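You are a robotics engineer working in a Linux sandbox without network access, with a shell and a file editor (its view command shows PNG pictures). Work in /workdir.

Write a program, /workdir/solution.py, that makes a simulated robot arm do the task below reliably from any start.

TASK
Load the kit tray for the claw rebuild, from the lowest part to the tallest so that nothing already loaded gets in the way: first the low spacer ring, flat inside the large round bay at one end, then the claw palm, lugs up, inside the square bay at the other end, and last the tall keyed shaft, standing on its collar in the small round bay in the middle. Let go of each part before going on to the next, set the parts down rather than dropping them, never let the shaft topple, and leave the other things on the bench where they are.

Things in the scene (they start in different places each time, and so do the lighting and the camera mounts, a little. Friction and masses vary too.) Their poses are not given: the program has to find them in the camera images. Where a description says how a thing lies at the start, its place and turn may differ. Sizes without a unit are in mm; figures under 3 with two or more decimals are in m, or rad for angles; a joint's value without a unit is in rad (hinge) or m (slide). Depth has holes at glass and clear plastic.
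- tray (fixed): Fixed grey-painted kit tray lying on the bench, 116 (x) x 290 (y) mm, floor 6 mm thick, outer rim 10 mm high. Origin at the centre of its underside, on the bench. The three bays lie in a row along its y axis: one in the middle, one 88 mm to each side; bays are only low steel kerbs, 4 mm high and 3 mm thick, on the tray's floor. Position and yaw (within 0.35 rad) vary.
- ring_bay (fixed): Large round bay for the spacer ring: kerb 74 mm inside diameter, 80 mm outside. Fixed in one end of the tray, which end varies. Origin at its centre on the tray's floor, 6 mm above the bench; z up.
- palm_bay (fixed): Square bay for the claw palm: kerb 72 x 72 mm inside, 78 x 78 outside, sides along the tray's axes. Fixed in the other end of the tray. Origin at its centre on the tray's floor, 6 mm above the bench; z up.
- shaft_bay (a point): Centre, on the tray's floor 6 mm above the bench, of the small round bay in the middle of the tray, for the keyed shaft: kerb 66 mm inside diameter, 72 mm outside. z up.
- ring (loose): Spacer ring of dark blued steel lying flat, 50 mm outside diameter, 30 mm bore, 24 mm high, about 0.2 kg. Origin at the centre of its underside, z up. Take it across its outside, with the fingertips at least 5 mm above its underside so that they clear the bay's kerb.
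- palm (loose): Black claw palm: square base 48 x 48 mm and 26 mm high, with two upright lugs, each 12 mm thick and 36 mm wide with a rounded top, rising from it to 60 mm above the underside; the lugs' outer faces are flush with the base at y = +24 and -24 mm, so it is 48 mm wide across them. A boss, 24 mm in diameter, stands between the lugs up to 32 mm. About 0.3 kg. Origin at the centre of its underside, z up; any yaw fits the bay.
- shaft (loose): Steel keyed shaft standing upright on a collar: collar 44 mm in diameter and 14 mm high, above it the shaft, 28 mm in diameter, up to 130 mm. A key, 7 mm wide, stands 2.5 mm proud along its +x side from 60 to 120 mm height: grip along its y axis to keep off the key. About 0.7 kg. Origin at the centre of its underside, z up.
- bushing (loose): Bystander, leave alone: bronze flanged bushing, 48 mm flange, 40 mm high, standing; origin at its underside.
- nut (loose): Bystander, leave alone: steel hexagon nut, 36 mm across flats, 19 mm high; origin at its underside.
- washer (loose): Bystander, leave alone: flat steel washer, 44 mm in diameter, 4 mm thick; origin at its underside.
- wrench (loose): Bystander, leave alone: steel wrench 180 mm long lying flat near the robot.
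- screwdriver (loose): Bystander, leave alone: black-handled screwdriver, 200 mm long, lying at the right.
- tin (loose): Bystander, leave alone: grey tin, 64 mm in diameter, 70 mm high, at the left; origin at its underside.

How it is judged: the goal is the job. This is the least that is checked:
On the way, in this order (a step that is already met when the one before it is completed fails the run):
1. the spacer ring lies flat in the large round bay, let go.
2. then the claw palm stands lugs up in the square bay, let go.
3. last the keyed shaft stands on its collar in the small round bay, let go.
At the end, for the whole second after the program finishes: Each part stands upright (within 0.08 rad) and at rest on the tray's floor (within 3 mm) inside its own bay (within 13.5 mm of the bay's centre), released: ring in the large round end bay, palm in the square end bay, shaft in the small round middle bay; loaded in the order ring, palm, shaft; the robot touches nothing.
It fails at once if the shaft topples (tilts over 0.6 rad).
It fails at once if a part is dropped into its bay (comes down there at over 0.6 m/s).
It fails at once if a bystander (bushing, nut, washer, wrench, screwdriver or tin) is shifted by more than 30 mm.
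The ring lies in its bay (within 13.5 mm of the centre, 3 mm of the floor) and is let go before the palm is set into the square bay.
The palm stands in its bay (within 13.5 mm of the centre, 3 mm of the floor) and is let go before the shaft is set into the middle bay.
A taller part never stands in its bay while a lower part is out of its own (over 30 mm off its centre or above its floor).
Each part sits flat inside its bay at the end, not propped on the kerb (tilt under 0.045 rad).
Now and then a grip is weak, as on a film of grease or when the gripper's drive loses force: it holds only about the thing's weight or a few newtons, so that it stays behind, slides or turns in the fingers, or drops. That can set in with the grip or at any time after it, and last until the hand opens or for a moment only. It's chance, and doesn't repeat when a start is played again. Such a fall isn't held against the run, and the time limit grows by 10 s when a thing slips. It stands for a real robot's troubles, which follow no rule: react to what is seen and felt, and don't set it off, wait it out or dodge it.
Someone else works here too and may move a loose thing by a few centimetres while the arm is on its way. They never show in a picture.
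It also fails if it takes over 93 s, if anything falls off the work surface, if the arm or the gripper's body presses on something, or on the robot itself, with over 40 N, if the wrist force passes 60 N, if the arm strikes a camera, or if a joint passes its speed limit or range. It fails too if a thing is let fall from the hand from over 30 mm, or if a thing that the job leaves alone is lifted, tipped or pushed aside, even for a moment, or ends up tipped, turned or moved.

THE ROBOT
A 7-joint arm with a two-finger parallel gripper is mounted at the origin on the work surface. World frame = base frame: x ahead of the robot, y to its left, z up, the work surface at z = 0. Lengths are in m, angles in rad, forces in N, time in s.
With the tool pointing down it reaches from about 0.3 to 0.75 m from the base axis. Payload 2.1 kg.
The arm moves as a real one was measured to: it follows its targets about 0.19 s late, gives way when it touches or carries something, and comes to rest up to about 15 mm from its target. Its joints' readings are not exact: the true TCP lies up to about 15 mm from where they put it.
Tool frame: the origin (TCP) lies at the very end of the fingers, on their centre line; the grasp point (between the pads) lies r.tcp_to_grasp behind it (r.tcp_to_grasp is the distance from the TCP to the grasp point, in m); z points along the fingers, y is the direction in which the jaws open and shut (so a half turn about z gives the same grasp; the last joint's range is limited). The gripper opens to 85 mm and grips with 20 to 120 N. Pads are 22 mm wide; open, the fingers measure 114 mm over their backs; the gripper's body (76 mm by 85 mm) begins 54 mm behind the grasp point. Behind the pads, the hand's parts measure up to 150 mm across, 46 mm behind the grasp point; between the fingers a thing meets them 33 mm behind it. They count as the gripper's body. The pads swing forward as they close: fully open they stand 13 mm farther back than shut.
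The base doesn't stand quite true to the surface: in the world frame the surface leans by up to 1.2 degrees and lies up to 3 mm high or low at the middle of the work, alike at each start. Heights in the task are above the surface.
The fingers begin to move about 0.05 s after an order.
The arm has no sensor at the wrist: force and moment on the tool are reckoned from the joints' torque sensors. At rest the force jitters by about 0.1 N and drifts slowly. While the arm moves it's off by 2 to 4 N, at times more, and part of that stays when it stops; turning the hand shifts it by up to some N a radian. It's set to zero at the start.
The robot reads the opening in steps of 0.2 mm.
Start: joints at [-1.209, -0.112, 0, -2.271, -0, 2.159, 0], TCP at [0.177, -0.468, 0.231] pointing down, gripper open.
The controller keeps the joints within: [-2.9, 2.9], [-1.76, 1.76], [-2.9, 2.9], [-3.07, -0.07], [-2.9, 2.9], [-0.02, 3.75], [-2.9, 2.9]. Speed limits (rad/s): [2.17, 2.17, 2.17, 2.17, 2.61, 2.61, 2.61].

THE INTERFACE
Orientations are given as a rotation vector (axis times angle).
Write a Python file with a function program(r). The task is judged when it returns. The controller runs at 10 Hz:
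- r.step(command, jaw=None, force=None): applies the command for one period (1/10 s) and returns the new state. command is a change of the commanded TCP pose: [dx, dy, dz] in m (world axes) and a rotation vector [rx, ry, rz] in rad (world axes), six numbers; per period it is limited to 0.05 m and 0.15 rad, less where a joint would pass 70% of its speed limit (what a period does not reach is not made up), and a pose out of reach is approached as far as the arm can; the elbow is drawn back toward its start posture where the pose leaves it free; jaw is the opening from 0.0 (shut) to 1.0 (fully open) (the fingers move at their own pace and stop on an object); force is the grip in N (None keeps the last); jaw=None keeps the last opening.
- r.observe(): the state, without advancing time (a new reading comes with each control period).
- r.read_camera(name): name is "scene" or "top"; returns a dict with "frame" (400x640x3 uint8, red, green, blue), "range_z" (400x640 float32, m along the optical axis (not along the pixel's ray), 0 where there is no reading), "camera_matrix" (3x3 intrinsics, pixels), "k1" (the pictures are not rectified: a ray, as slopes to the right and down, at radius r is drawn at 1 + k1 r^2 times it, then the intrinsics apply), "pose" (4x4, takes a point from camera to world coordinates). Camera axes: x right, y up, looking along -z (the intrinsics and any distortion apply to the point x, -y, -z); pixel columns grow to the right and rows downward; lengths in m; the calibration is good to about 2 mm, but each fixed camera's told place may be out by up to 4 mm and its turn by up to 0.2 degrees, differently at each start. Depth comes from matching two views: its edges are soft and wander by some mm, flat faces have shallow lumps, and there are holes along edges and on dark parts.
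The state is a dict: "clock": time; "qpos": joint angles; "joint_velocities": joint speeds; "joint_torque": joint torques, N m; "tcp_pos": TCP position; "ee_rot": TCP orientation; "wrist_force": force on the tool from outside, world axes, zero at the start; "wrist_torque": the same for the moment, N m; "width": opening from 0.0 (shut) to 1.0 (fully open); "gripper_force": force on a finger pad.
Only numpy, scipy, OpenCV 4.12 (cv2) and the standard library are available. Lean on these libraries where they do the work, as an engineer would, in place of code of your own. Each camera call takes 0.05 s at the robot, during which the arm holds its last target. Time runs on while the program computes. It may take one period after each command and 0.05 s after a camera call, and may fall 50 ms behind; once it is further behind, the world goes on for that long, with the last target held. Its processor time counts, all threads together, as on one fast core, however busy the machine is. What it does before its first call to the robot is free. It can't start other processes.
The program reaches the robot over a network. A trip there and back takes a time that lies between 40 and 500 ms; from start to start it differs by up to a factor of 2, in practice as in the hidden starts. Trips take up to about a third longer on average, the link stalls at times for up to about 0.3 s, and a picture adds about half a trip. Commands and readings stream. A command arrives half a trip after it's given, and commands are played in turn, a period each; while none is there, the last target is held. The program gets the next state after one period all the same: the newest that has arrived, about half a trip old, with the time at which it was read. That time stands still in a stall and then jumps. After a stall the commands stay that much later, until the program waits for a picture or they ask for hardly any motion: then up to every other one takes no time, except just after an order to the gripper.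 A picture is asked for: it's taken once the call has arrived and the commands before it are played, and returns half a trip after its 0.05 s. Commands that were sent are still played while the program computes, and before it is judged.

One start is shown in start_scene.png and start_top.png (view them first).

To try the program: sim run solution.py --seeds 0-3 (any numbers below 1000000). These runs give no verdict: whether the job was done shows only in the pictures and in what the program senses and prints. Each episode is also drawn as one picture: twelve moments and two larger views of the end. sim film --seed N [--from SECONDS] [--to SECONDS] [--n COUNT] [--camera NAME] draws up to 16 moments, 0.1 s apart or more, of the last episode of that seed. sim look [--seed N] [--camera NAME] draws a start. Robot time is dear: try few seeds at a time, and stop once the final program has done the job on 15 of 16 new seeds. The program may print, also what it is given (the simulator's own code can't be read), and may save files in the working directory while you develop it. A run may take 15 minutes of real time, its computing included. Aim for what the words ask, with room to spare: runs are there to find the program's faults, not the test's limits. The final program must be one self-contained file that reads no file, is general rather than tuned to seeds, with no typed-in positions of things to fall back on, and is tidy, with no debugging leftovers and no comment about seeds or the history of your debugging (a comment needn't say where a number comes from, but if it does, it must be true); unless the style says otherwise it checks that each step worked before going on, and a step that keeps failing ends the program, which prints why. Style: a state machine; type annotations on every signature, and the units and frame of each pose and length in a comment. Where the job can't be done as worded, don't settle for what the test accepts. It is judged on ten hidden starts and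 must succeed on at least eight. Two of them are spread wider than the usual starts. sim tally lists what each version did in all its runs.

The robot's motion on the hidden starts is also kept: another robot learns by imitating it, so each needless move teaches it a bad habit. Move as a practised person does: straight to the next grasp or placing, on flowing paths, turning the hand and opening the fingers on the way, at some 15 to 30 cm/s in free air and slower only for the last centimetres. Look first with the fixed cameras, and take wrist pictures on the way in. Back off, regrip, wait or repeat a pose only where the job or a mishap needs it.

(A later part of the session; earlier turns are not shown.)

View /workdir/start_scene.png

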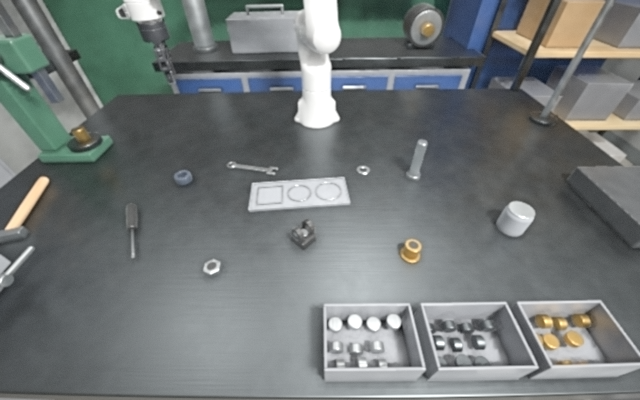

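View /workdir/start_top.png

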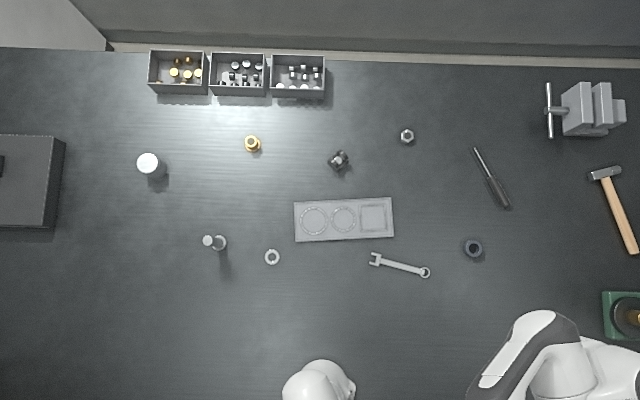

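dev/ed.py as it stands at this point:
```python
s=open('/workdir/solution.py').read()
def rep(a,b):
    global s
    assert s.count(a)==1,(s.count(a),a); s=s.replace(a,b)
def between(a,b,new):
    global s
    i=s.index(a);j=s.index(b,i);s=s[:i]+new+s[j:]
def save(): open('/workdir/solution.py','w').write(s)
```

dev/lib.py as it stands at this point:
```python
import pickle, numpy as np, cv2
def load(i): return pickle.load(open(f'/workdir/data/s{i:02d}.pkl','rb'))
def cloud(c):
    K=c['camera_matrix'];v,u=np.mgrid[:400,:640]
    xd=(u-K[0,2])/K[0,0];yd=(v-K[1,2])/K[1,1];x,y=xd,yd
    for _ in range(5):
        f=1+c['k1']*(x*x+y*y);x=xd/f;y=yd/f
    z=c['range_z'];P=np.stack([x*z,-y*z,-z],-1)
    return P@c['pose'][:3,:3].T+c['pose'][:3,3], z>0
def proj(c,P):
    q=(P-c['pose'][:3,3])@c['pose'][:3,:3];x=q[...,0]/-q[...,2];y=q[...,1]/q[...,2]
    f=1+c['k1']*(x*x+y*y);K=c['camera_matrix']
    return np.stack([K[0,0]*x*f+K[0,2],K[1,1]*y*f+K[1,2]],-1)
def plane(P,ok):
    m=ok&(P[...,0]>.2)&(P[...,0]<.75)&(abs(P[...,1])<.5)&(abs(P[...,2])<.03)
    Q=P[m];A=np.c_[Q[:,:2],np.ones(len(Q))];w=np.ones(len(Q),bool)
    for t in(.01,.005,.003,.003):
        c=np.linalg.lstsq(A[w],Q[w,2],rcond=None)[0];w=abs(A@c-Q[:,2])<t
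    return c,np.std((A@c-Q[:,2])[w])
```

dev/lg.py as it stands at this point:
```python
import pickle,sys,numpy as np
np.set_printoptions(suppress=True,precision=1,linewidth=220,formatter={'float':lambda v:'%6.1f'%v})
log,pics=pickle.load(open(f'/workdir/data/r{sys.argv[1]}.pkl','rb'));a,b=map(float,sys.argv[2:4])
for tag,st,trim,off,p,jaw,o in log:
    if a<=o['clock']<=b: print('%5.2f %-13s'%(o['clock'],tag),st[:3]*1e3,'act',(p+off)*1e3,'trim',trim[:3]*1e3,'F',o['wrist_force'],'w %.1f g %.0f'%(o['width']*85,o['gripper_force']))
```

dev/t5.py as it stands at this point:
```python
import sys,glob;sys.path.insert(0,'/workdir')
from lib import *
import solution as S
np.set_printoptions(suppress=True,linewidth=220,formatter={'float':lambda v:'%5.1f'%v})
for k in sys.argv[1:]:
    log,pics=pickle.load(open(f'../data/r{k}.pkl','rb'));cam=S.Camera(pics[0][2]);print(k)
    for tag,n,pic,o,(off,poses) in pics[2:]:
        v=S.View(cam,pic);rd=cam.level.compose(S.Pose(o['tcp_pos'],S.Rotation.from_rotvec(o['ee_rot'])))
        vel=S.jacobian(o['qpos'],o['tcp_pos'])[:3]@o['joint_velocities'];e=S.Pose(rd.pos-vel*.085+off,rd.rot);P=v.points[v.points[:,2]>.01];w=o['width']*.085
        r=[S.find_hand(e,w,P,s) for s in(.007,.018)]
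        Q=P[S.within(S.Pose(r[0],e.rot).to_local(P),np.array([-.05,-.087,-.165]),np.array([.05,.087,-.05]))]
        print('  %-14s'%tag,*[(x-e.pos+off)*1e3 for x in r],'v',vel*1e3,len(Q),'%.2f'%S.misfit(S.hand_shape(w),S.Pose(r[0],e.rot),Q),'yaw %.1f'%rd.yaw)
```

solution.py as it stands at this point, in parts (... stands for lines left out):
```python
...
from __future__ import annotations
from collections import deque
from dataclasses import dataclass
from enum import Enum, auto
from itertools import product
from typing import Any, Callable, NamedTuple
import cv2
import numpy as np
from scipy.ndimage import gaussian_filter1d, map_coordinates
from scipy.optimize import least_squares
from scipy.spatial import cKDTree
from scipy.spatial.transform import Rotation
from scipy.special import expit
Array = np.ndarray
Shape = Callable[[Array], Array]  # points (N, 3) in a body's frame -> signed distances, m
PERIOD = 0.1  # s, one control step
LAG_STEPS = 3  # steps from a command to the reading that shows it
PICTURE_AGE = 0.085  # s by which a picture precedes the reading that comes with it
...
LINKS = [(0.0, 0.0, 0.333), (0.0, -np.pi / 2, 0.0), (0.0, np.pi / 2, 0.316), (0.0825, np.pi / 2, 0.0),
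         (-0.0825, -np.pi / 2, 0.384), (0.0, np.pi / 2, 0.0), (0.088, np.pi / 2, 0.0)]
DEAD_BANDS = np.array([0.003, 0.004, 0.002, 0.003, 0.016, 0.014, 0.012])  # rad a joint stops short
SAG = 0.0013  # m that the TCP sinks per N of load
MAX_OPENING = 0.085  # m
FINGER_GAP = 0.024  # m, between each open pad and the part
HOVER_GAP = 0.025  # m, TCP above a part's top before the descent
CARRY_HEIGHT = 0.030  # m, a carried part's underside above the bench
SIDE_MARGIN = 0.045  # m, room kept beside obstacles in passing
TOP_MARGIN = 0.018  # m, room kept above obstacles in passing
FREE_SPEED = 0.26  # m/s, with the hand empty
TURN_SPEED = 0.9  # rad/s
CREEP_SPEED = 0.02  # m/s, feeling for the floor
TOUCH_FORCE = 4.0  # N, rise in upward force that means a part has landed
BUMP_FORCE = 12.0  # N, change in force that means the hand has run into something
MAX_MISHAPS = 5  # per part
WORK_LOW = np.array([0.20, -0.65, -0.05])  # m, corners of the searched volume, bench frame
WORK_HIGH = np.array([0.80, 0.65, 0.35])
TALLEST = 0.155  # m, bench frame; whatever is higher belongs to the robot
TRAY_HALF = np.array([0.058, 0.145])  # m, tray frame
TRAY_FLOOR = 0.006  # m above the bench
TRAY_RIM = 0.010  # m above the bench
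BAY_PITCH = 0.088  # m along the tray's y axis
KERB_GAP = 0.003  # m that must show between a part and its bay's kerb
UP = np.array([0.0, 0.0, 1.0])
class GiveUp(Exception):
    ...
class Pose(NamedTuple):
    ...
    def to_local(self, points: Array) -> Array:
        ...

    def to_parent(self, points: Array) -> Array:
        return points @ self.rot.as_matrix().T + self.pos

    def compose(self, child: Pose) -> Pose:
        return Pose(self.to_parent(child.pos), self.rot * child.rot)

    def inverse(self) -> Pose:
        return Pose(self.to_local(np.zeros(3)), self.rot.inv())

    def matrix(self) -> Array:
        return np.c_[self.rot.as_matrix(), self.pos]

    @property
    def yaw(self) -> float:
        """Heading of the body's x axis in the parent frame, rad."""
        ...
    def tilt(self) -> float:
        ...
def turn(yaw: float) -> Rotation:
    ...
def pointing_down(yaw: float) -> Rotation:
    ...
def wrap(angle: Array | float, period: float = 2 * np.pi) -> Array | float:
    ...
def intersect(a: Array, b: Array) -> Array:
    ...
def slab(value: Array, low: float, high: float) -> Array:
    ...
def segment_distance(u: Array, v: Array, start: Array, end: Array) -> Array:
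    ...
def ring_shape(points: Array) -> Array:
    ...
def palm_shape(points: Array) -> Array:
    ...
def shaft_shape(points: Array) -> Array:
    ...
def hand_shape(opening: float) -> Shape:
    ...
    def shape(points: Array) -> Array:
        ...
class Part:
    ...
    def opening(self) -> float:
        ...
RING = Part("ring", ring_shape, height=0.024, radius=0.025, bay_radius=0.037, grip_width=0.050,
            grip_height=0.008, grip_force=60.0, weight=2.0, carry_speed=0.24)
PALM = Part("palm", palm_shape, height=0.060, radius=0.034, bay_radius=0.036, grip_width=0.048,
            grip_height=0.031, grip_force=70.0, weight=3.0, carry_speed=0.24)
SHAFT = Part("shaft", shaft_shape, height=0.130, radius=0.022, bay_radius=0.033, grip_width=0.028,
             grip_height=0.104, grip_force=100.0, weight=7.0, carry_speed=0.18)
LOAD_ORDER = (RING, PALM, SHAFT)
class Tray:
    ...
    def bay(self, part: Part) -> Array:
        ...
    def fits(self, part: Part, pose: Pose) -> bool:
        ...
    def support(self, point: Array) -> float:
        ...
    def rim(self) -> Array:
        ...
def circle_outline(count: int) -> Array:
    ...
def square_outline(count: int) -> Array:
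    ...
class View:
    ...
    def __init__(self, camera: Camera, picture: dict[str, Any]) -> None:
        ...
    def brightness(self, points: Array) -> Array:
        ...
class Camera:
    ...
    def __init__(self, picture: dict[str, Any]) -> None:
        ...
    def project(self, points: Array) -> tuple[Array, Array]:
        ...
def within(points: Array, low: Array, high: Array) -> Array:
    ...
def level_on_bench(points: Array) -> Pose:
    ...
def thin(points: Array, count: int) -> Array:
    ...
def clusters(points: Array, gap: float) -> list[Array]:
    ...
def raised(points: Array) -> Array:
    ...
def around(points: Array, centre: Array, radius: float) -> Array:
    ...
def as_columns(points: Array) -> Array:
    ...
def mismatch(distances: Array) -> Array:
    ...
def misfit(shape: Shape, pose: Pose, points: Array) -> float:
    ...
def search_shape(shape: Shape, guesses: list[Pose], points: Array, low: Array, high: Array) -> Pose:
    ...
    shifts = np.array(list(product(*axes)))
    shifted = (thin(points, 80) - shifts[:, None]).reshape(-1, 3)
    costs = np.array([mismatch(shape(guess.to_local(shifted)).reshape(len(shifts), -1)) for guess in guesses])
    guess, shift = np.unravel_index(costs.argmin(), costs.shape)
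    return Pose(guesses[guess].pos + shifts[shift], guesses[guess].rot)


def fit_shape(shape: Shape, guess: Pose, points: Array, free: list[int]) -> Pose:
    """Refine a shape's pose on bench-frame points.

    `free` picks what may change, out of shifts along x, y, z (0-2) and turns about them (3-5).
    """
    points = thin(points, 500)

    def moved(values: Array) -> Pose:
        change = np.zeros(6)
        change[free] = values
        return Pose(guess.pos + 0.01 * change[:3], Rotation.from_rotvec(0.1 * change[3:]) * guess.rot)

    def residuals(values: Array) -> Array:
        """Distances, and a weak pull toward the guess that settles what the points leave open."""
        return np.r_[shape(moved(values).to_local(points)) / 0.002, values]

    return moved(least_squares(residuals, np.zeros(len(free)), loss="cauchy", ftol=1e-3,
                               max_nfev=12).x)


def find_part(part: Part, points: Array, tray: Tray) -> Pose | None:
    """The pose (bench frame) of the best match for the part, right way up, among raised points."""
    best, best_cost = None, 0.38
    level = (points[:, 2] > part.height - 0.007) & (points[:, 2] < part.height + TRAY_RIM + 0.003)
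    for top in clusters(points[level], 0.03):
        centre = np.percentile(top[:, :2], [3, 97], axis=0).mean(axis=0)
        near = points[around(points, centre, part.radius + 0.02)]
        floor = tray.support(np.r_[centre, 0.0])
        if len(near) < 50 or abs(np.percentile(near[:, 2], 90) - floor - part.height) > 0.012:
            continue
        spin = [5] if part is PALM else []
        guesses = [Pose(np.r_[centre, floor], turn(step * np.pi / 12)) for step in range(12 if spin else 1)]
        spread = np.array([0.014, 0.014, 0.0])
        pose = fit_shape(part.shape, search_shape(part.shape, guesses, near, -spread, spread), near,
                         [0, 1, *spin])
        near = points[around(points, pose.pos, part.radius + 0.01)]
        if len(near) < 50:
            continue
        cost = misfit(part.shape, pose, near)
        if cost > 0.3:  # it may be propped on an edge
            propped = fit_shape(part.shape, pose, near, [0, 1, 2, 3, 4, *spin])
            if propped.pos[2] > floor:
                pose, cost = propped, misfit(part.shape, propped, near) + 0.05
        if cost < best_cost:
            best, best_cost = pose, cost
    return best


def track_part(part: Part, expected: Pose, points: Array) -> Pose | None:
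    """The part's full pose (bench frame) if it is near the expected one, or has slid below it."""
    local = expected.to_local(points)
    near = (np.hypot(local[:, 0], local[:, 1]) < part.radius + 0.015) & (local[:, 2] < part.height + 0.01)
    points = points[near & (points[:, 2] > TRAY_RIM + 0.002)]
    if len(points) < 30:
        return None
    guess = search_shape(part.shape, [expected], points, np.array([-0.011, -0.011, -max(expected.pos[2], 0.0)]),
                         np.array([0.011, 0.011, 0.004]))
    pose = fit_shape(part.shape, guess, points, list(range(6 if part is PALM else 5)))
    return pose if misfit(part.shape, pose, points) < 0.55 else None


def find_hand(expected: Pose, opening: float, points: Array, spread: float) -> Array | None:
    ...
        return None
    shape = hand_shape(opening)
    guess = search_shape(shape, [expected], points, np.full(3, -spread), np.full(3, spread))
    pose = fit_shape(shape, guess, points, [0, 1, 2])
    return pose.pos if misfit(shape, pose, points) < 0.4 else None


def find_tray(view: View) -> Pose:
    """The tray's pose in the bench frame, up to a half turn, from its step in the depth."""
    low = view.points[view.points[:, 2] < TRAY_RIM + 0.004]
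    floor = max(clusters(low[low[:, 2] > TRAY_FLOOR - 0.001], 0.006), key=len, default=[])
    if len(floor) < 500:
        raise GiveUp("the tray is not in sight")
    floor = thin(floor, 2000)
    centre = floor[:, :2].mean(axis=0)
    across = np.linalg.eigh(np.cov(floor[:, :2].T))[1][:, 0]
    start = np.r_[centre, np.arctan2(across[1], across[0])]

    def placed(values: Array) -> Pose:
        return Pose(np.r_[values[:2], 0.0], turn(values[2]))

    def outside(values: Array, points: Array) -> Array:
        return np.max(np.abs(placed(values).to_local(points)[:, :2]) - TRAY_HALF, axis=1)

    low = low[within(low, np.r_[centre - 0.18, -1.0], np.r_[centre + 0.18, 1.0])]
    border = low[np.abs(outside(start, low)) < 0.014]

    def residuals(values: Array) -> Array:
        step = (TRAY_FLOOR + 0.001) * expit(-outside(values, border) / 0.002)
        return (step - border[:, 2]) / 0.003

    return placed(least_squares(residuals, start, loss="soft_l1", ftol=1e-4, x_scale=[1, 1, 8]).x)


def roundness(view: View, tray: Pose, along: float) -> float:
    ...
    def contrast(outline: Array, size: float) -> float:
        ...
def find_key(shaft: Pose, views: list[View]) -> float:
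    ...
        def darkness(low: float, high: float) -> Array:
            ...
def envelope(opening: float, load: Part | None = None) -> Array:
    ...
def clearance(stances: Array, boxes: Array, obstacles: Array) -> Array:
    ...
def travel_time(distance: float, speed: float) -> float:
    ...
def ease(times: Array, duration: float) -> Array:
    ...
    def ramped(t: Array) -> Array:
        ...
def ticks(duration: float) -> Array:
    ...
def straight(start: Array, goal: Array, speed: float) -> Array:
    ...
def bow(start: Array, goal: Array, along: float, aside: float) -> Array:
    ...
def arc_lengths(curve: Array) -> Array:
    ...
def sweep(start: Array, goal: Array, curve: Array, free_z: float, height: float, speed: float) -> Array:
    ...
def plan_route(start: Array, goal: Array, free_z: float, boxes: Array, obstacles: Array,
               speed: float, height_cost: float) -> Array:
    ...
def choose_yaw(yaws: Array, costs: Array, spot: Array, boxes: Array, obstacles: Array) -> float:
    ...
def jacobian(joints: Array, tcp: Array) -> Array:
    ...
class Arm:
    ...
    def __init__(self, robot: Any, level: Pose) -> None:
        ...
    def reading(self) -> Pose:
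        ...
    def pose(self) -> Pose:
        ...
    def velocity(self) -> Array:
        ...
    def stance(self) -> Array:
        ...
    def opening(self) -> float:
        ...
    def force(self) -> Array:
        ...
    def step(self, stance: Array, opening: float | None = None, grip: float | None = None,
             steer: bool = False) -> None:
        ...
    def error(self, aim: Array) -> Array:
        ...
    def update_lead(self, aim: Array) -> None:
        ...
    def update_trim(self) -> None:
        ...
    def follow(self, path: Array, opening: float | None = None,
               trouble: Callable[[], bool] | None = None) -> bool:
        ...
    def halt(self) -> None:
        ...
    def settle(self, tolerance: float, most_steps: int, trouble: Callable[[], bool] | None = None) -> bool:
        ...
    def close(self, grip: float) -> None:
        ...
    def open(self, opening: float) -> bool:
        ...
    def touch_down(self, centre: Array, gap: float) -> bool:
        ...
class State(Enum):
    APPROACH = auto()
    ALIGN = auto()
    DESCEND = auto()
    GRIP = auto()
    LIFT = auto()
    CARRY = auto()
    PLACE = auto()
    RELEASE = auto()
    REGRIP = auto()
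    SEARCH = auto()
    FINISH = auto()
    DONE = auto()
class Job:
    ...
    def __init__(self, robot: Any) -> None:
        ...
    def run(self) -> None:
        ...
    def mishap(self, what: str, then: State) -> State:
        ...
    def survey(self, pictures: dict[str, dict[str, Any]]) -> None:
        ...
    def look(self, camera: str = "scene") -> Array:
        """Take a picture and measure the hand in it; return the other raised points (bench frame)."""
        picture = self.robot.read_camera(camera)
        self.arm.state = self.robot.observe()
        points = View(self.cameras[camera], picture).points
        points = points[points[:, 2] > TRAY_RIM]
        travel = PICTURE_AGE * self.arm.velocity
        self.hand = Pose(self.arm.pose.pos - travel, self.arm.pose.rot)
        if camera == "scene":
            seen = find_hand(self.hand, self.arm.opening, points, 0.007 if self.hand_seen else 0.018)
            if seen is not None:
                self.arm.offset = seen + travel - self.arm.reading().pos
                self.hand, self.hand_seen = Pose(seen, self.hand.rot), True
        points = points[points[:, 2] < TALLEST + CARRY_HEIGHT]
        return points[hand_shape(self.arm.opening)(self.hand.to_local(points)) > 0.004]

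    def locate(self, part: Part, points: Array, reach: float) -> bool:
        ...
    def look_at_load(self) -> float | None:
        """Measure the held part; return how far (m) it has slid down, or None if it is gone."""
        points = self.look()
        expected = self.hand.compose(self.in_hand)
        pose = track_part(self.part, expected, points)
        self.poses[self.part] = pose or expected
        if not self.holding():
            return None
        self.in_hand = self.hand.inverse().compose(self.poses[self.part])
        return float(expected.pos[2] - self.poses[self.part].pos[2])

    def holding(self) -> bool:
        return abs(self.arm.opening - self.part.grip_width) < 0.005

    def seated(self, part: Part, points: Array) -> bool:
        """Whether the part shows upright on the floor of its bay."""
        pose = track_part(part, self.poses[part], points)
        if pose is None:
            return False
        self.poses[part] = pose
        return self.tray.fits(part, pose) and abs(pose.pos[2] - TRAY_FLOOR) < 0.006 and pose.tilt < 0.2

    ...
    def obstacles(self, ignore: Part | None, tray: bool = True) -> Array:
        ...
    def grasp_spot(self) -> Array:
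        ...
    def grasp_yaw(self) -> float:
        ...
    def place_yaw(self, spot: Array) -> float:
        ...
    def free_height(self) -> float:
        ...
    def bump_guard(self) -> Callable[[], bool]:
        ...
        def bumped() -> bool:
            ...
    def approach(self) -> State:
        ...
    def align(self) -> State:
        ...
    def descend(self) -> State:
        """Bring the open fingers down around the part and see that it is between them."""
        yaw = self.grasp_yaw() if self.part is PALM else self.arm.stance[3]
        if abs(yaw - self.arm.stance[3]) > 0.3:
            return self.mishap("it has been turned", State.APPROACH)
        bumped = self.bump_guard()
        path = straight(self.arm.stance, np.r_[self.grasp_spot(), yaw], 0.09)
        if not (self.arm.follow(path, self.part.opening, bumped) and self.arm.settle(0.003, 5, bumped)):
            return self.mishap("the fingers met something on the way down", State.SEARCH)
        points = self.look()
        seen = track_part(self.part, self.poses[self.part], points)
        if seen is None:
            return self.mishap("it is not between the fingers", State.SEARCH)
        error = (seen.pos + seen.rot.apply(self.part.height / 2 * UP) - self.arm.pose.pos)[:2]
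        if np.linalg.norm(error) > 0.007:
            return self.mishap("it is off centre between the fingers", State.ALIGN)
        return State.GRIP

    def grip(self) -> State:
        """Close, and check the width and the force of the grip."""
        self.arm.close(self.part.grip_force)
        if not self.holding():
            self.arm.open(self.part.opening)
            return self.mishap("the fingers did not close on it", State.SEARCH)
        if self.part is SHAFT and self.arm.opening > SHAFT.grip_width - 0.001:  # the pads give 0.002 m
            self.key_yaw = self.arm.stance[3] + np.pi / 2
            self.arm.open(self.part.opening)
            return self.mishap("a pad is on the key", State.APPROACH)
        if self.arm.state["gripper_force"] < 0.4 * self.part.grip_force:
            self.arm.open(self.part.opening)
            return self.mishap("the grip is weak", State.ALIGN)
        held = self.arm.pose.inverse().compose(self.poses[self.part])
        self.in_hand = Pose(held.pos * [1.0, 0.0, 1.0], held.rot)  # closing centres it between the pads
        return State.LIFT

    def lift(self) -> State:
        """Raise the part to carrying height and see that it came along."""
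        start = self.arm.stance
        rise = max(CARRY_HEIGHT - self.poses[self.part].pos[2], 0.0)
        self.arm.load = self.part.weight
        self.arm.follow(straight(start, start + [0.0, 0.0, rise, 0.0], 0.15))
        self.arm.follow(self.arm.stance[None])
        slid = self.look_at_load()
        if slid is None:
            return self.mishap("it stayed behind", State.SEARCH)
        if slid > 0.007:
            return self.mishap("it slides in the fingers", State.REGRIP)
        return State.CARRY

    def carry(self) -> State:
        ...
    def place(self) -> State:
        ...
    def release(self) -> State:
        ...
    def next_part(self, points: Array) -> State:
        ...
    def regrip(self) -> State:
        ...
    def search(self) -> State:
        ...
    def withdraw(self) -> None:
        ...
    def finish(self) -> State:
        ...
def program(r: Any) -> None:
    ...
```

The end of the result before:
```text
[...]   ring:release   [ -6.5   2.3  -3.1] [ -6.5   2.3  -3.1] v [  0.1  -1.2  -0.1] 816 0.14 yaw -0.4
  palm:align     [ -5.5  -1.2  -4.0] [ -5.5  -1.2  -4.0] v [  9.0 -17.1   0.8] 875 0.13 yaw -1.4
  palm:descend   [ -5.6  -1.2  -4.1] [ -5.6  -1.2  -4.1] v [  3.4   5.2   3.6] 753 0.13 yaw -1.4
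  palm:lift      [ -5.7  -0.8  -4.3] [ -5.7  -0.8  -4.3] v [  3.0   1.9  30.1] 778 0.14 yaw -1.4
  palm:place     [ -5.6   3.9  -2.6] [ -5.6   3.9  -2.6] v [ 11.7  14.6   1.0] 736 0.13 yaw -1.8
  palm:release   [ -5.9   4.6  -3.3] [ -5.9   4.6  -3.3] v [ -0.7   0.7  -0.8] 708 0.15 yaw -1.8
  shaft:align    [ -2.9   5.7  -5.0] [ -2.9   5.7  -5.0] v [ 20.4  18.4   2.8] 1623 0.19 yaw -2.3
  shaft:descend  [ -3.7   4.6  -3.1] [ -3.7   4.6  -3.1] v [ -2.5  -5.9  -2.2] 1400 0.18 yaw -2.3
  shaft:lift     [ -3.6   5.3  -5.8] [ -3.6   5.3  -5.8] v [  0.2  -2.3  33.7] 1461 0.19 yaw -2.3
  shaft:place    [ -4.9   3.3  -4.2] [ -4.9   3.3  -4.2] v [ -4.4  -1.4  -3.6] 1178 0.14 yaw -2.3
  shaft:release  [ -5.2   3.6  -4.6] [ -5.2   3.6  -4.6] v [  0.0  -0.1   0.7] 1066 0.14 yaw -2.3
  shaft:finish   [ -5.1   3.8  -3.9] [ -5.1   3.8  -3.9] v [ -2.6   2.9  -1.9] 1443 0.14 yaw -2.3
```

```bash
cd /workdir/dev; python3 - <<'E'
from ed import *
between('def track_part(','def find_tray(','''def points_of(part: Part, pose: Pose, points: Array) -> Array:
    """The points that may belong to the part if it is near the pose, or has slid below it."""
    local = pose.to_local(points)
    return points[around(local, np.zeros(2), part.radius + 0.015) & (local[:, 2] < part.height + 0.01)]


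def track_part(part: Part, expected: Pose, points: Array) -> Pose | None:
    """A loose part's full pose (bench frame), if it shows near the expected one."""
    points = points_of(part, expected, points)
    if len(points) < 30:
        return None
    spread = np.array([0.011, 0.011, 0.007])
    guess = search_shape(part.shape, [expected], points, -spread, spread)
    pose = fit_shape(part.shape, guess, points, list(range(6 if part is PALM else 5)))
    return pose if misfit(part.shape, pose, points) < 0.5 else None


def track_load(part: Part, expected: Pose, points: Array) -> Pose:
    """A held part's pose among points, all in the tool frame: it can only slide and turn on the pads.

    The hand hides much of it, so the expected pose stands unless another fits clearly better.
    """
    points = points_of(part, expected, points)
    if len(points) < 30:
        return expected
    guess = search_shape(part.shape, [expected], points, np.array([-0.007, 0.0, -0.007]),
                         np.array([0.007, 0.0, CARRY_HEIGHT]))
    pose = fit_shape(part.shape, guess, points, [0, 2, 4])
    better = misfit(part.shape, pose, points) < min(misfit(part.shape, expected, points) - 0.08, 0.5)
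    return pose if better else expected


def find_hand(expected: Pose, opening: float, points: Array, spread: Array) -> Array | None:
    """The TCP's position (m, bench frame), searched within `spread` (m, per axis) of the expected."""
    half = np.array([0.045, 0.08]) + spread.max()
    points = points[within(expected.to_local(points), np.r_[-half, -0.165], np.r_[half, -0.05])]
    if len(points) < 200:
        return None
    shape = hand_shape(opening)
    pose = fit_shape(shape, search_shape(shape, [expected], points, -spread, spread), points, [0, 1, 2])
    return pose.pos if misfit(shape, pose, points) < 0.4 else None


''')
rep('''            seen = find_hand(self.hand, self.arm.opening, points, 0.007 if self.hand_seen else 0.018)
''','''            spread = np.array([0.007, 0.007, 0.0]) if self.hand_seen else np.full(3, 0.018)
            seen = find_hand(self.hand, self.arm.opening, points, spread)
''')
rep("points = points[points[:, 2] > TRAY_RIM]","points = points[points[:, 2] > TRAY_RIM + 0.002]")
between('        points = self.look()\n        expected =','    def holding(','''        points = self.look()
        before, self.in_hand = self.in_hand, track_load(self.part, self.in_hand, self.hand.to_local(points))
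        self.poses[self.part] = self.hand.compose(self.in_hand)
        return float(self.in_hand.pos[2] - before.pos[2]) if self.holding() else None

''')
rep('''        held = self.arm.pose.inverse().compose(self.poses[self.part])
        self.in_hand = Pose(held.pos * [1.0, 0.0, 1.0], held.rot)  # closing centres it between the pads
''','''        centred = self.arm.pose.to_local(self.poses[self.part].pos) * [1.0, 0.0, 1.0]
        self.in_hand = Pose(centred, pointing_down(0.0))  # closing squares it up between the pads
''')
between('    def inverse(','    def matrix(','')
rep('''        if self.arm.state["gripper_force"] < 0.4 * self.part.grip_force:
''','''        if self.grip_weak():
''')
rep('''    def seated(''','''    def grip_weak(self) -> bool:
        return self.arm.state["gripper_force"] < 0.4 * self.part.grip_force

    def seated(''')
rep('''        self.arm.follow(straight(start, start + [0.0, 0.0, rise, 0.0], 0.15))
        self.arm.follow(self.arm.stance[None])
''','''        firm = self.arm.follow(straight(start, start + [0.0, 0.0, rise, 0.0], 0.13), trouble=self.grip_weak)
''')
rep('''        if slid > 0.007:
            return self.mishap("it slides in the fingers", State.REGRIP)
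''','''        if not firm or slid > 0.007:
            return self.mishap("the grip has weakened", State.REGRIP)
''')
save()
E
cat > t6.py <<'E'
import sys,glob;sys.path.insert(0,'/workdir')
from lib import *
import solution as S
np.set_printoptions(suppress=True,linewidth=220,formatter={'float':lambda v:'%5.1f'%v})
for k in sys.argv[1:]:
    log,pics=pickle.load(open(f'../data/r{k}.pkl','rb'));cam=S.Camera(pics[0][2]);print(k);off=None
    for i,(tag,n,pic,o,(_,poses)) in enumerate(pics[2:]):
        v=S.View(cam,pic);rd=cam.level.compose(S.Pose(o['tcp_pos'],S.Rotation.from_rotvec(o['ee_rot'])))
        vel=S.jacobian(o['qpos'],o['tcp_pos'])[:3]@o['joint_velocities'];e=S.Pose(rd.pos-vel*.085+(0 if off is None else off),rd.rot);P=v.points[v.points[:,2]>.012];w=o['width']*.085
        h=S.Pose(S.find_hand(e,w,P,np.full(3,.018) if off is None else np.array([.007,.007,0])),e.rot);off=h.pos-rd.pos+vel*.085
        P=P[S.hand_shape(w)(h.to_local(P))>.004];name,st=tag.split(':');part={p.name:p for p in S.LOAD_ORDER}[name];cur=S.Pose(*poses[name])
        if st=='align': print('  zoff %.1f'%(off[2]*1e3),end='')
        if st=='lift':
            g=[l for l in log if l[0]==name+':grip' and l[6]['clock']<o['clock']][-1];hp=S.Pose(g[4]+g[3],cam.level.rot*S.Rotation.from_rotvec(g[6]['ee_rot']))
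            ih=S.Pose(hp.to_local(cur.pos)*[1,0,1],S.pointing_down(0));print(' %-6s grasp'%name,(ih.pos-[0,0,part.grip_height])*1e3,end=' ')
        if st in('lift','place'):
            Q=S.points_of(part,ih,h.to_local(P));f=S.fit_shape(part.shape,ih,Q,[0,2,4]);m0=S.misfit(part.shape,ih,Q);t=S.track_load(part,ih,h.to_local(P))
            print(st,(f.pos-[0,0,part.grip_height])[[0,2]]*1e3,'%.2f>%.2f'%(m0,S.misfit(part.shape,f,Q)),'*' if t is not ih else ' ',end=' ')
        if st=='release': print('rel',(h.to_local(S.track_part(part,cur,P).pos)-[0,0,part.grip_height])*1e3)
E
python3 t6.py 57053 52874 83808 46436 70201 67984
```

```text
57053
  zoff -2.4 ring   grasp [ -1.0   0.0   1.4] lift [  0.5   2.1] 0.21>0.15   place [ -1.0   1.6] 0.16>0.15   rel [ -2.2  -1.7   2.2]
  zoff -6.5 palm   grasp [ -2.3  -0.0  -4.9] lift [ -2.8  -6.3] 0.24>0.20   place [  0.0  -5.9] 0.28>0.26   rel [ -0.6  -1.6  -8.5]
  zoff -4.8 shaft  grasp [ -0.6  -0.0  -1.7] lift [  0.3   0.5] 0.28>0.23   place [  2.0  -0.9] 0.32>0.20 * rel [  0.9  -7.9   1.7]
52874
  zoff -3.1 ring   grasp [  2.4  -0.0   1.5] lift [  5.5   2.1] 0.27>0.16 * place [  2.7   1.1] 0.14>0.14   rel [  2.5  -0.8   0.0]
  zoff -4.3 palm   grasp [ -0.1   0.0   1.7] lift [  1.1   1.0] 0.18>0.18   place [  4.3  -1.5] 0.35>0.33   place [  0.4   1.3] 0.27>0.27   rel [  3.1  -2.0  -3.4]
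  zoff -3.5 shaft  grasp [  0.3  -0.0   0.9] lift [ -0.3   1.1] 0.20>0.19   place [  0.8   0.8] 0.23>0.18   rel [ -1.0  -3.3   1.0]
83808
  zoff -7.6 ring   grasp [  1.3   0.0   0.3] lift [  1.5   0.7] 0.23>0.22   place [  0.2   1.4] 0.17>0.10   rel [ -1.5   0.0   1.2]
  zoff -5.4 palm   grasp [ -1.1   0.0   1.8] lift [  0.1   1.7] 0.19>0.16   place [ -1.8  -0.3] 0.31>0.28   rel [  0.5   5.1   2.3]
  zoff -7.8 shaft  grasp [ -3.3   0.0   1.1] lift [ -3.5   0.1] 0.12>0.11   place [ -2.9   0.2] 0.15>0.13   rel [ -5.2   1.6   0.7]
46436
  zoff -4.5 ring   grasp [  1.4  -0.0   2.1] lift [  5.3   8.6] 0.45>0.35 *   zoff -5.0 ring   grasp [ -0.2  -0.0   0.8] lift [  0.3   0.6] 0.09>0.08   place [  0.9   0.5] 0.14>0.10   rel [  1.0   1.2   0.7]
  zoff -4.0 palm   grasp [  0.3   0.0   2.8] lift [ -0.1   4.1] 0.33>0.31   place [ -2.5   7.6] 0.39>0.35   rel [ -3.1   6.0  10.9]
  zoff -4.0 shaft  grasp [ -1.7   0.0   1.0] lift [  1.1  -0.7] 0.30>0.23   place [  3.5  -0.3] 0.39>0.24 * rel [  3.3   3.9  -0.3]
70201
  zoff -5.9  zoff -5.9 ring   grasp [  1.5   0.0   0.9] lift [  2.1   1.4] 0.09>0.07   place [  2.9   1.2] 0.15>0.10   rel [  2.7  -1.0   1.9]
  zoff -6.0 palm   grasp [  0.3  -0.0   2.1] lift [  0.6   2.1] 0.16>0.15   place [ -1.1   0.5] 0.21>0.20   rel [ -0.1  -2.5   0.9]
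  zoff -5.7 shaft  grasp [ -0.0  -0.0  -2.8] lift [ -0.0  -1.9] 0.13>0.12   place [  3.2  -1.2] 0.30>0.20 * rel [  0.3  -5.8  -0.7]
67984
  zoff -2.4 ring   grasp [  2.1  -0.0   0.7] lift [  2.7   1.1] 0.15>0.14   place [  1.8   1.3] 0.12>0.10   rel [  2.5   1.1   0.7]
  zoff -3.4 palm   grasp [ -0.4  -0.0   3.4] lift [  1.4   2.9] 0.17>0.09 * place [  0.8   2.8] 0.17>0.10   rel [ -0.2  -2.3   3.1]
  zoff -3.4 shaft  grasp [  0.3   0.0  -1.7] lift [  3.2  -1.6] 0.25>0.21   place [  4.3  -0.7] 0.39>0.34   rel [  2.1   5.8  -1.8]
```

```bash
cd /workdir/dev; python3 - <<'E'
from ed import *
between('def fit_shape(','def find_part(','''def fit_shape(shape: Shape, guess: Pose, points: Array, free: list[int], hold: float = 1.0) -> Pose:
    """Refine a shape's pose on points.

    `free` picks what may change, out of shifts along x, y, z (0-2) and turns about them (3-5).
    `hold` weighs a pull toward the guess, which settles what the points leave open.
    """
    points = thin(points, 500)
    pull = hold * np.array([1.0, 1.0, 1.0, 0.3, 0.3, 0.3])[free]

    def moved(values: Array) -> Pose:
        change = np.zeros(6)
        change[free] = values
        return Pose(guess.pos + 0.01 * change[:3], Rotation.from_rotvec(0.1 * change[3:]) * guess.rot)

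    def residuals(values: Array) -> Array:
        distances = shape(moved(values).to_local(points)) / 0.002
        return np.r_[np.sign(distances) * np.sqrt(np.log1p(distances ** 2)), pull * values]  # Cauchy loss

    return moved(least_squares(residuals, np.zeros(len(free)), ftol=1e-3, max_nfev=12).x)


''')
between('def track_part(','def find_hand(','''def track_part(part: Part, expected: Pose, points: Array, low: Array, high: Array) -> Pose | None:
    """The part's pose (bench frame), if it shows within the shifts low..high (m) of the expected.

    The hand may hide much of it, so the expected pose gives way only to a clearly better fit.
    """
    local = expected.to_local(points)
    points = points[around(local, np.zeros(2), part.radius + 0.015) & (local[:, 2] < part.height + 0.01)]
    if len(points) < 30:
        return None
    free = list(range(6 if part is PALM else 5))
    near, far = (fit_shape(part.shape, guess, points, free, hold=12.0)
                 for guess in (expected, search_shape(part.shape, [expected], points, low, high)))
    pose = far if misfit(part.shape, far, points) < misfit(part.shape, near, points) - 0.08 else near
    return pose if misfit(part.shape, pose, points) < 0.5 else None


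''')
between('def points_of(','def track_part(','')
between('        points = self.look()\n        before, self','    def holding(','''        points = self.look()
        expected = self.hand.compose(self.in_hand)
        pose = track_part(self.part, expected, points, np.array([-0.007, -0.007, -CARRY_HEIGHT]),
                          np.array([0.007, 0.007, 0.0])) or expected
        self.poses[self.part] = pose
        self.in_hand = Pose(self.hand.to_local(pose.pos), self.hand.rot.inv() * pose.rot)
        return float(expected.pos[2] - pose.pos[2]) if self.holding() else None

    def check_standing(self, part: Part, points: Array) -> Pose | None:
        """The pose (bench frame) of a part that stands about where it should, if it shows there."""
        last = self.poses[part]
        spread = np.array([0.014, 0.014, 0.0])
        return track_part(part, Pose(np.r_[last.pos[:2], self.tray.support(last.pos)], turn(last.yaw)),
                          points, -spread, spread)

''')
rep("pose = track_part(part, self.poses[part], points)","pose = self.check_standing(part, points)")
rep('''        points = self.look()
        seen = track_part(self.part, self.poses[self.part], points)
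''','''        seen = self.check_standing(self.part, self.look())
''')
save()
E
cat > t6.py <<'E'
import sys,glob;sys.path.insert(0,'/workdir')
from lib import *
import solution as S
np.set_printoptions(suppress=True,linewidth=220,formatter={'float':lambda v:'%5.1f'%v})
E=[]
for k in sys.argv[1:]:
    log,pics=pickle.load(open(f'../data/r{k}.pkl','rb'))
    class Rb:
        def read_camera(s,n): return s.pic if hasattr(s,'pic') else pics[n=='top'][2]
        def observe(s): return s.o
    r=Rb();r.o=pics[0][3];j=S.Job(r);pred={};rel={};hand={};sl={}
    def at(tag,t):
        g=[l for l in log if l[0]==tag and l[6]['clock']<t][-1];j.arm.state=g[6]
    for tag,n,pic,o,_ in pics[2:]:
        name,st=tag.split(':');j.part=p={p.name:p for p in S.LOAD_ORDER}[name];r.pic,r.o=pic,o
        if st=='align': assert j.locate(p,j.look(),.12)
        if st=='descend': q=j.check_standing(p,j.look());sl[p]=[np.linalg.norm((q.pos-j.poses[p].pos)[:2])]
        if st=='lift':
            at(name+':grip',o['clock']);ih=j.in_hand=S.Pose(j.arm.pose.to_local(j.poses[p].pos)*[1,0,1],S.pointing_down(0))
        if st in('lift','place'): sl[p].append(j.look_at_load() or 0)
        if st=='release':
            at(name+':place',o['clock']);j.poses[p]=j.arm.pose.compose(j.in_hand);pred[p]=j.poses[p].pos;hand[p]=j.arm.pose.compose(ih).pos;ok=j.seated(p,j.look());rel[p]=(ok,j.poses[p].pos)
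        if st=='finish':
            P=j.look()
            for p in S.LOAD_ORDER:
                ok=j.seated(p,P);j.locate(p,P,.06);T=j.poses[p].pos;E.append([np.linalg.norm((x-T)[:2]) for x in(pred[p],hand[p],rel[p][1])])
                print(k,'%-6s'%p.name,'pred',(pred[p]-T)*1e3,'hand',(hand[p]-T)*1e3,'rel',(rel[p][1]-T)*1e3,rel[p][0],ok,'true',(T-j.tray.bay(p))[:2]*1e3,np.array(sl[p])*1e3)
print(np.mean(E,0)*1e3,np.max(E,0)*1e3)
E
python3 t6.py 57053 52874 83808 46436 70201 67984
```

```text
57053 ring   pred [  0.6   0.0  -1.1] hand [  0.3  -1.6  -1.0] rel [  0.4   0.3  -0.6] True True true [ -2.7  -1.8] [  0.2   0.5  -0.5]
57053 palm   pred [  0.5   1.5   0.7] hand [  2.9   0.5   0.2] rel [  0.6   0.7   0.4] True True true [  0.4  -4.2] [  0.6  -1.1   0.6]
57053 shaft  pred [  0.5   0.4  -0.7] hand [  2.7   0.5   0.1] rel [  0.8   0.2  -0.3] True True true [ -3.6  -0.9] [  0.6   1.1  -0.3]
52874 ring   pred [ -0.7   0.2  -1.2] hand [ -1.1  -1.2  -1.5] rel [ -0.4  -0.1   0.1] True True true [ -1.0  -0.8] [  0.9   0.5  -0.8]
52874 palm   pred [ -0.5  -2.1  -1.7] hand [  1.4  -3.7  -2.0] rel [ -0.2  -1.9  -0.4] True True true [ -0.0  -4.5] [  0.4  -0.3  -0.2   0.2]
52874 shaft  pred [  0.1   1.5  -0.3] hand [  1.5   2.6  -0.5] rel [  0.3   0.0  -0.9] True True true [  0.7  -2.3] [  0.5  -0.1  -0.1]
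83808 ring   pred [ -1.5  -3.4  -1.8] hand [ -0.6  -3.1  -0.8] rel [ -0.4  -0.9  -0.8] True True true [  1.1   5.2] [  0.1   0.2   0.8]
83808 palm   pred [ -0.6   1.3  -0.5] hand [  1.8   2.8  -1.6] rel [ -0.4   1.0  -0.1] True True true [  0.3  -2.5] [  0.2  -0.1  -1.1]
83808 shaft  pred [ -0.3   1.9  -0.0] hand [ -0.7   2.2  -0.8] rel [ -0.6   1.2  -0.0] True True true [ -1.1  -2.0] [  0.5  -0.7  -0.1]
46436 ring   pred [ -0.5   0.5  -0.9] hand [ -1.3   1.0  -1.2] rel [  0.1   0.2  -0.3] True True true [ -2.3  -0.7] [  0.5  -0.1  -0.2]
46436 palm   pred [ -1.0  -1.7   4.1] hand [  2.2  -3.3   6.3] rel [ -0.2   0.3  -0.4] True True true [ -0.8   1.6] [  0.7   0.7   1.6]
46436 shaft  pred [  0.3   0.2  -0.7] hand [  4.7   0.5  -1.3] rel [  0.4  -0.8  -0.7] True True true [ -1.9  -0.1] [  0.6  -0.8   0.3]
70201 ring   pred [ -0.7   0.1  -0.7] hand [ -1.9  -0.1  -0.8] rel [ -0.4   0.3  -0.6] True True true [ -1.8  -0.9] [  0.2  -0.1  -0.0]
70201 palm   pred [ -0.1  -0.2  -0.8] hand [  2.0  -0.5  -1.4] rel [  0.1  -0.2  -0.1] True True true [ -1.8  -0.1] [  0.2  -0.1  -0.5]
70201 shaft  pred [ -0.4  -2.0  -0.4] hand [ -1.4  -5.6   0.4] rel [  0.2  -0.6  -0.0] True True true [ -0.9   1.2] [  0.2   0.7   0.1]
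67984 ring   pred [  0.1   0.9  -0.8] hand [  0.4   1.6  -0.5] rel [  0.2   0.3  -0.2] True True true [ -2.0  -1.8] [  0.1   0.2   0.1]
67984 palm   pred [  0.4   0.2  -0.7] hand [ -1.2  -0.3  -1.3] rel [  0.1   1.0  -0.5] True True true [ -0.9  -0.5] [  0.4  -0.5  -0.1]
67984 shaft  pred [  0.6   0.3  -0.2] hand [  4.3   0.9  -0.1] rel [  0.0  -0.5  -0.3] True True true [ -0.9  -1.0] [  0.5  -0.2   0.3]
[  1.2   2.9   0.7] [  3.7   5.8   1.9]
```

```bash
cd /workdir/dev; python3 lg.py 46436 20.4 25.8 | cut -c1-150; python3 lg.py 52874 19.7 22.3 | cut -c1-150
```

```text
20.43 palm:grip     [ 484.9  229.4   31.0] act [ 484.6  229.0   32.6] trim [   6.2    2.3   -0.1] F [   0.7   -0.5   -0.2] w 57.5 g 0
20.52 palm:grip     [ 484.9  229.4   31.0] act [ 486.4  229.7   34.4] trim [   6.2    2.3   -0.1] F [   0.8   -0.6   -0.1] w 46.6 g 77
20.62 palm:grip     [ 484.9  229.4   31.0] act [ 486.5  229.8   33.8] trim [   6.2    2.3   -0.1] F [   0.9   -0.4   -2.0] w 46.6 g 77
20.72 palm:lift     [ 484.9  229.4   31.9] act [ 486.5  229.9   33.4] trim [   4.4    1.5    1.1] F [  -0.3   -0.6    1.3] w 46.6 g 77
20.82 palm:lift     [ 484.9  229.4   37.5] act [ 486.5  229.9   33.4] trim [   1.4    0.1    2.1] F [  -0.3   -0.5    1.9] w 46.6 g 77
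20.93 palm:lift     [ 484.9  229.4   47.3] act [ 486.5  229.9   33.5] trim [  -0.2   -0.6    2.7] F [  -0.4   -0.6    0.9] w 46.6 g 77
21.02 palm:lift     [ 484.9  229.4   56.4] act [ 486.4  229.9   33.6] trim [  -1.2   -0.8    3.1] F [  -0.1   -0.5   -2.7] w 46.6 g 77
21.12 palm:lift     [ 484.9  229.4   60.5] act [ 485.3  229.0   35.6] trim [  -1.7   -0.8    3.3] F [  -0.5   -1.1   -3.3] w 46.6 g 77
21.23 palm:lift     [ 484.9  229.4   61.0] act [ 484.7  228.4   41.4] trim [  -2.0   -0.7    3.6] F [   0.1   -1.4   -2.6] w 46.6 g 77
21.32 palm:lift     [ 484.9  229.4   61.0] act [ 484.9  228.3   48.4] trim [  -2.2   -0.5    3.8] F [   0.3   -0.5   -2.2] w 46.6 g 77
21.54 palm:carry    [ 484.8  229.4   62.2] act [ 485.4  229.0   55.4] trim [  -2.2   -0.5    3.9] F [   0.6   -0.2   -2.5] w 46.6 g 77
21.64 palm:carry    [ 484.6  226.7   69.7] act [ 485.3  228.9   55.5] trim [  -2.1   -1.0    4.0] F [   0.2   -0.2   -2.9] w 46.6 g 77
21.74 palm:carry    [ 484.1  219.9   79.6] act [ 485.1  228.3   55.8] trim [  -2.0   -1.6    4.0] F [   0.4   -0.0   -3.4] w 46.6 g 77
21.83 palm:carry    [ 483.3  207.9   84.5] act [ 485.0  226.4   58.3] trim [  -2.2   -2.1    4.0] F [   0.6    0.3   -3.9] w 46.6 g 77
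21.93 palm:carry    [ 482.1  190.8   84.8] act [ 486.1  221.6   64.9] trim [  -2.4   -2.3    4.1] F [   0.9    0.8   -3.5] w 46.6 g 77
22.04 palm:carry    [ 480.6  169.5   84.8] act [ 488.5  211.9   73.2] trim [   0.9   -0.9    5.3] F [   0.6    0.8   -2.2] w 46.6 g 77
22.14 palm:carry    [ 479.0  146.0   84.8] act [ 489.7  196.5   78.0] trim [   2.5   -0.2    5.9] F [  -0.0    0.0   -2.7] w 46.6 g 77
22.24 palm:carry    [ 477.3  122.0   84.8] act [ 489.0  175.2   79.9] trim [   3.2    0.1    6.3] F [   0.7   -0.2   -2.7] w 46.6 g 77
22.34 palm:carry    [ 475.6   98.1   84.8] act [ 487.4  150.4   80.5] trim [   3.5    0.2    6.9] F [  -0.1   -1.2   -2.6] w 46.6 g 77
22.44 palm:carry    [ 474.0   74.1   84.8] act [ 486.0  124.8   80.9] trim [   3.6    0.1    7.4] F [   0.8   -0.2   -2.8] w 46.6 g 77
22.54 palm:carry    [ 472.3   50.2   84.8] act [ 484.2   99.5   81.3] trim [   3.6    0.0    7.8] F [   0.3   -0.7   -2.8] w 46.6 g 77
22.64 palm:carry    [ 470.6   26.3   84.8] act [ 482.0   75.0   81.9] trim [   3.6   -0.1    8.1] F [   1.2    0.1   -3.1] w 46.6 g 77
22.73 palm:carry    [ 469.0    2.3   84.8] act [ 479.7   53.0   82.5] trim [   3.6   -0.3    8.4] F [   0.1   -1.9   -3.0] w 46.6 g 77
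22.83 palm:carry    [ 467.3  -21.6   84.8] act [ 477.2   29.1   83.2] trim [   3.5   -0.5    8.6] F [   1.2   -1.2   -3.1] w 46.6 g 77
22.94 palm:carry    [ 465.6  -45.6   84.8] act [ 474.6    3.2   84.0] trim [   3.4   -0.6    8.8] F [   0.2   -1.7   -2.6] w 46.6 g 77
23.04 palm:carry    [ 463.9  -69.5   84.8] act [ 472.1  -20.7   84.6] trim [   3.4   -0.8    8.8] F [   0.5   -1.3   -3.2] w 46.6 g 77
23.13 palm:carry    [ 462.3  -92.9   84.8] act [ 469.9  -42.7   85.1] trim [   3.3   -0.9    8.8] F [   0.2   -0.4   -3.2] w 46.6 g 77
23.24 palm:carry    [ 460.9 -113.6   84.8] act [ 467.2  -68.4   85.5] trim [   3.2   -1.0    8.8] F [  -2.6   -1.2   -4.6] w 46.3 g 74
23.34 palm:carry    [ 459.7 -130.1   84.5] act [ 463.6  -91.3   85.8] trim [   2.8   -1.2    8.0] F [   0.4   -1.2   -2.4] w 47.3 g 22
23.44 palm:carry    [ 458.9 -141.3   79.9] act [ 459.4 -112.0   86.2] trim [   3.2   -1.6    7.2] F [  -0.6   -2.3   -3.1] w 46.1 g 80
23.54 palm:carry    [ 458.5 -147.5   71.4] act [ 455.5 -128.7   86.5] trim [   3.7   -2.0    6.7] F [  -0.1   -2.1   -3.4] w 46.1 g 80
23.64 palm:carry    [ 458.4 -149.7   65.7] act [ 453.2 -140.4   85.2] trim [   3.9   -2.2    6.3] F [   0.6   -2.0   -2.2] w 46.1 g 80
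23.74 palm:carry    [ 458.3 -150.0   64.8] act [ 452.3 -147.8   80.8] trim [   4.1   -2.3    5.9] F [   1.9   -2.3   -2.3] w 46.1 g 80
23.84 palm:carry    [ 458.3 -150.0   64.8] act [ 451.6 -151.2   74.2] trim [   4.5   -1.1    5.5] F [   0.3   -2.4   -3.7] w 46.1 g 80
23.94 palm:carry    [ 458.3 -150.0   64.8] act [ 451.5 -151.4   68.9] trim [   5.0    0.1    5.2] F [  -0.2   -2.0   -4.4] w 46.1 g 80
24.04 palm:carry    [ 458.3 -150.0   64.8] act [ 452.3 -149.8   66.1] trim [   5.3    0.6    4.9] F [  -1.2   -2.3   -4.3] w 46.1 g 80
24.26 palm:place    [ 458.3 -145.7   64.4] act [ 454.8 -142.1   67.5] trim [   5.4   -0.6    4.8] F [  -0.1   -1.0   -3.0] w 46.1 g 80
24.36 palm:place    [ 458.2 -147.6   61.3] act [ 455.2 -142.2   67.6] trim [   5.3   -1.7    4.7] F [  -0.1   -1.1   -2.8] w 46.1 g 80
24.46 palm:place    [ 458.0 -150.4   57.4] act [ 455.3 -143.4   67.0] trim [   5.2   -2.5    4.6] F [  -0.3   -1.8   -3.1] w 46.1 g 80
24.56 palm:place    [ 457.9 -152.2   53.5] act [ 455.1 -145.8   65.1] trim [   5.1   -2.9    4.5] F [  -0.0   -1.2   -2.4] w 46.1 g 80
24.66 palm:place    [ 457.8 -152.6   50.5] act [ 454.4 -149.1   61.8] trim [   5.1   -2.9    4.3] F [  -0.1   -1.4   -1.6] w 46.1 g 80
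24.75 palm:place    [ 457.8 -152.6   48.3] act [ 453.5 -151.7   58.0] trim [   5.2   -2.5    4.1] F [   0.0   -2.2   -2.5] w 46.1 g 80
24.86 palm:place    [ 457.8 -152.6   46.3] act [ 452.9 -153.5   53.7] trim [   5.6   -1.6    4.0] F [   1.1   -2.1   -2.1] w 46.1 g 80
24.96 palm:place    [ 457.8 -152.6   44.3] act [ 453.0 -153.5   50.5] trim [   6.0   -0.7    3.9] F [   1.6   -2.2   -1.3] w 46.1 g 80
25.06 palm:place    [ 457.8 -152.6   42.3] act [ 453.6 -152.4   48.0] trim [   6.3   -0.2    3.8] F [  -0.2   -2.3   -1.9] w 46.1 g 80
25.15 palm:place    [ 457.8 -152.6   40.3] act [ 454.4 -151.2   46.3] trim [   6.5   -0.4    3.7] F [  -2.0   -1.5    6.2] w 46.1 g 81
25.26 palm:place    [ 457.8 -152.6   43.3] act [ 455.9 -150.8   46.3] trim [   6.5   -0.4    3.7] F [   0.0   -1.5    1.0] w 46.1 g 80
25.36 palm:release  [ 457.8 -152.6   43.3] act [ 456.5 -150.7   46.4] trim [   6.5   -0.4    3.7] F [   0.7   -1.4   -0.9] w 46.8 g 55
25.46 palm:release  [ 457.8 -152.6   43.3] act [ 457.1 -150.7   46.6] trim [   6.5   -0.4    3.7] F [  -0.0   -1.6    1.5] w 60.5 g 0
25.56 palm:release  [ 457.8 -152.6   43.3] act [ 458.1 -150.9   47.2] trim [   6.5   -0.4    3.7] F [  -0.0   -1.4    2.2] w 74.4 g 0
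25.65 palm:release  [ 457.8 -152.6   43.3] act [ 458.7 -150.9   47.5] trim [   6.5   -0.4    3.7] F [  -0.0   -2.1    1.3] w 84.6 g 0
19.72 palm:carry    [ 512.5  156.3   57.7] act [ 517.5  153.7   60.1] trim [   2.6    2.4    9.2] F [  -5.9   -7.4   -2.0] w 46.6 g 76
19.82 palm:carry    [ 512.5  156.3   57.7] act [ 516.9  153.6   59.4] trim [   2.2    3.3    8.8] F [  -5.9   -7.5   -1.7] w 46.6 g 76
19.91 palm:carry    [ 512.5  156.3   57.7] act [ 516.5  154.0   59.1] trim [   1.7    3.9    8.6] F [  -5.3   -6.9   -1.5] w 46.6 g 76
20.14 palm:place    [ 513.1  157.3   54.9] act [ 516.2  157.1   58.1] trim [   1.2    3.7    8.2] F [  -5.6   -6.1   -2.0] w 46.6 g 76
20.15 palm:place    [ 513.5  156.7   51.1] act [ 516.2  157.1   58.1] trim [   0.4    2.9    6.1] F [  -5.7   -5.9   -1.9] w 46.6 g 76
20.34 palm:place    [ 514.0  155.7   45.8] act [ 515.6  157.3   57.2] trim [  -0.1    2.1    4.8] F [  -6.0   -6.6   -2.2] w 46.6 g 76
20.43 palm:place    [ 514.4  155.1   40.6] act [ 515.1  157.1   56.6] trim [  -0.2    1.4    3.9] F [  -6.2   -6.7   -1.9] w 46.6 g 76
20.54 palm:place    [ 514.5  155.0   36.8] act [ 514.5  157.0   56.0] trim [  -0.3    1.0    3.3] F [  -6.2   -7.4   -1.5] w 46.6 g 76
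20.64 palm:place    [ 514.5  155.0   34.5] act [ 513.3  156.6   54.2] trim [  -0.3    0.8    2.7] F [  -6.1   -7.6   -1.7] w 46.6 g 76
20.74 palm:place    [ 514.5  155.0   32.5] act [ 511.9  156.1   50.4] trim [  -0.1    0.7    2.3] F [  -5.8   -7.1   -2.4] w 46.6 g 76
20.83 palm:place    [ 514.5  155.0   30.5] act [ 510.9  155.8   45.5] trim [   0.9    0.9    2.5] F [  -5.8   -6.6   -2.2] w 46.6 g 76
20.93 palm:place    [ 514.5  155.0   28.5] act [ 510.3  155.6   40.0] trim [   2.0    1.1    2.8] F [  -6.1   -7.2   -3.1] w 46.6 g 76
21.03 palm:place    [ 514.5  155.0   26.5] act [ 510.6  155.6   36.6] trim [   2.8    1.2    2.7] F [  -6.2   -7.1    1.4] w 46.6 g 77
21.13 palm:place    [ 514.5  155.0   24.5] act [ 511.6  155.7   36.7] trim [   3.3    1.2    2.5] F [  -6.4   -8.1   -0.1] w 46.6 g 77
21.23 palm:place    [ 514.5  155.0   22.5] act [ 512.1  155.8   36.6] trim [   3.6    1.2    2.1] F [  -6.6   -8.1    1.5] w 46.6 g 77
21.33 palm:place    [ 514.5  155.0   20.5] act [ 512.8  155.9   36.6] trim [   3.8    1.2    1.6] F [  -6.7   -8.1    3.2] w 46.6 g 77
21.43 palm:place    [ 514.5  155.0   28.5] act [ 513.3  156.0   36.6] trim [   3.8    1.2    1.6] F [  -7.2   -8.1    5.0] w 46.6 g 77
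21.84 palm:release  [ 515.1  155.2   28.6] act [ 514.8  156.2   36.7] trim [   3.8    1.2    1.6] F [  -7.2   -7.8    6.4] w 46.6 g 77
21.95 palm:release  [ 515.1  155.2   28.6] act [ 514.7  156.0   35.2] trim [   3.8    1.2    1.6] F [  -5.7   -7.2    0.4] w 60.7 g 0
22.05 palm:release  [ 515.1  155.2   28.6] act [ 514.6  155.7   33.5] trim [   3.8    1.2    1.6] F [  -6.1   -6.7   -0.0] w 74.6 g 0
22.14 palm:release  [ 515.1  155.2   28.6] act [ 514.4  155.5   32.6] trim [   3.8    1.2    1.6] F [  -6.4   -6.4    0.4] w 84.6 g 0
```

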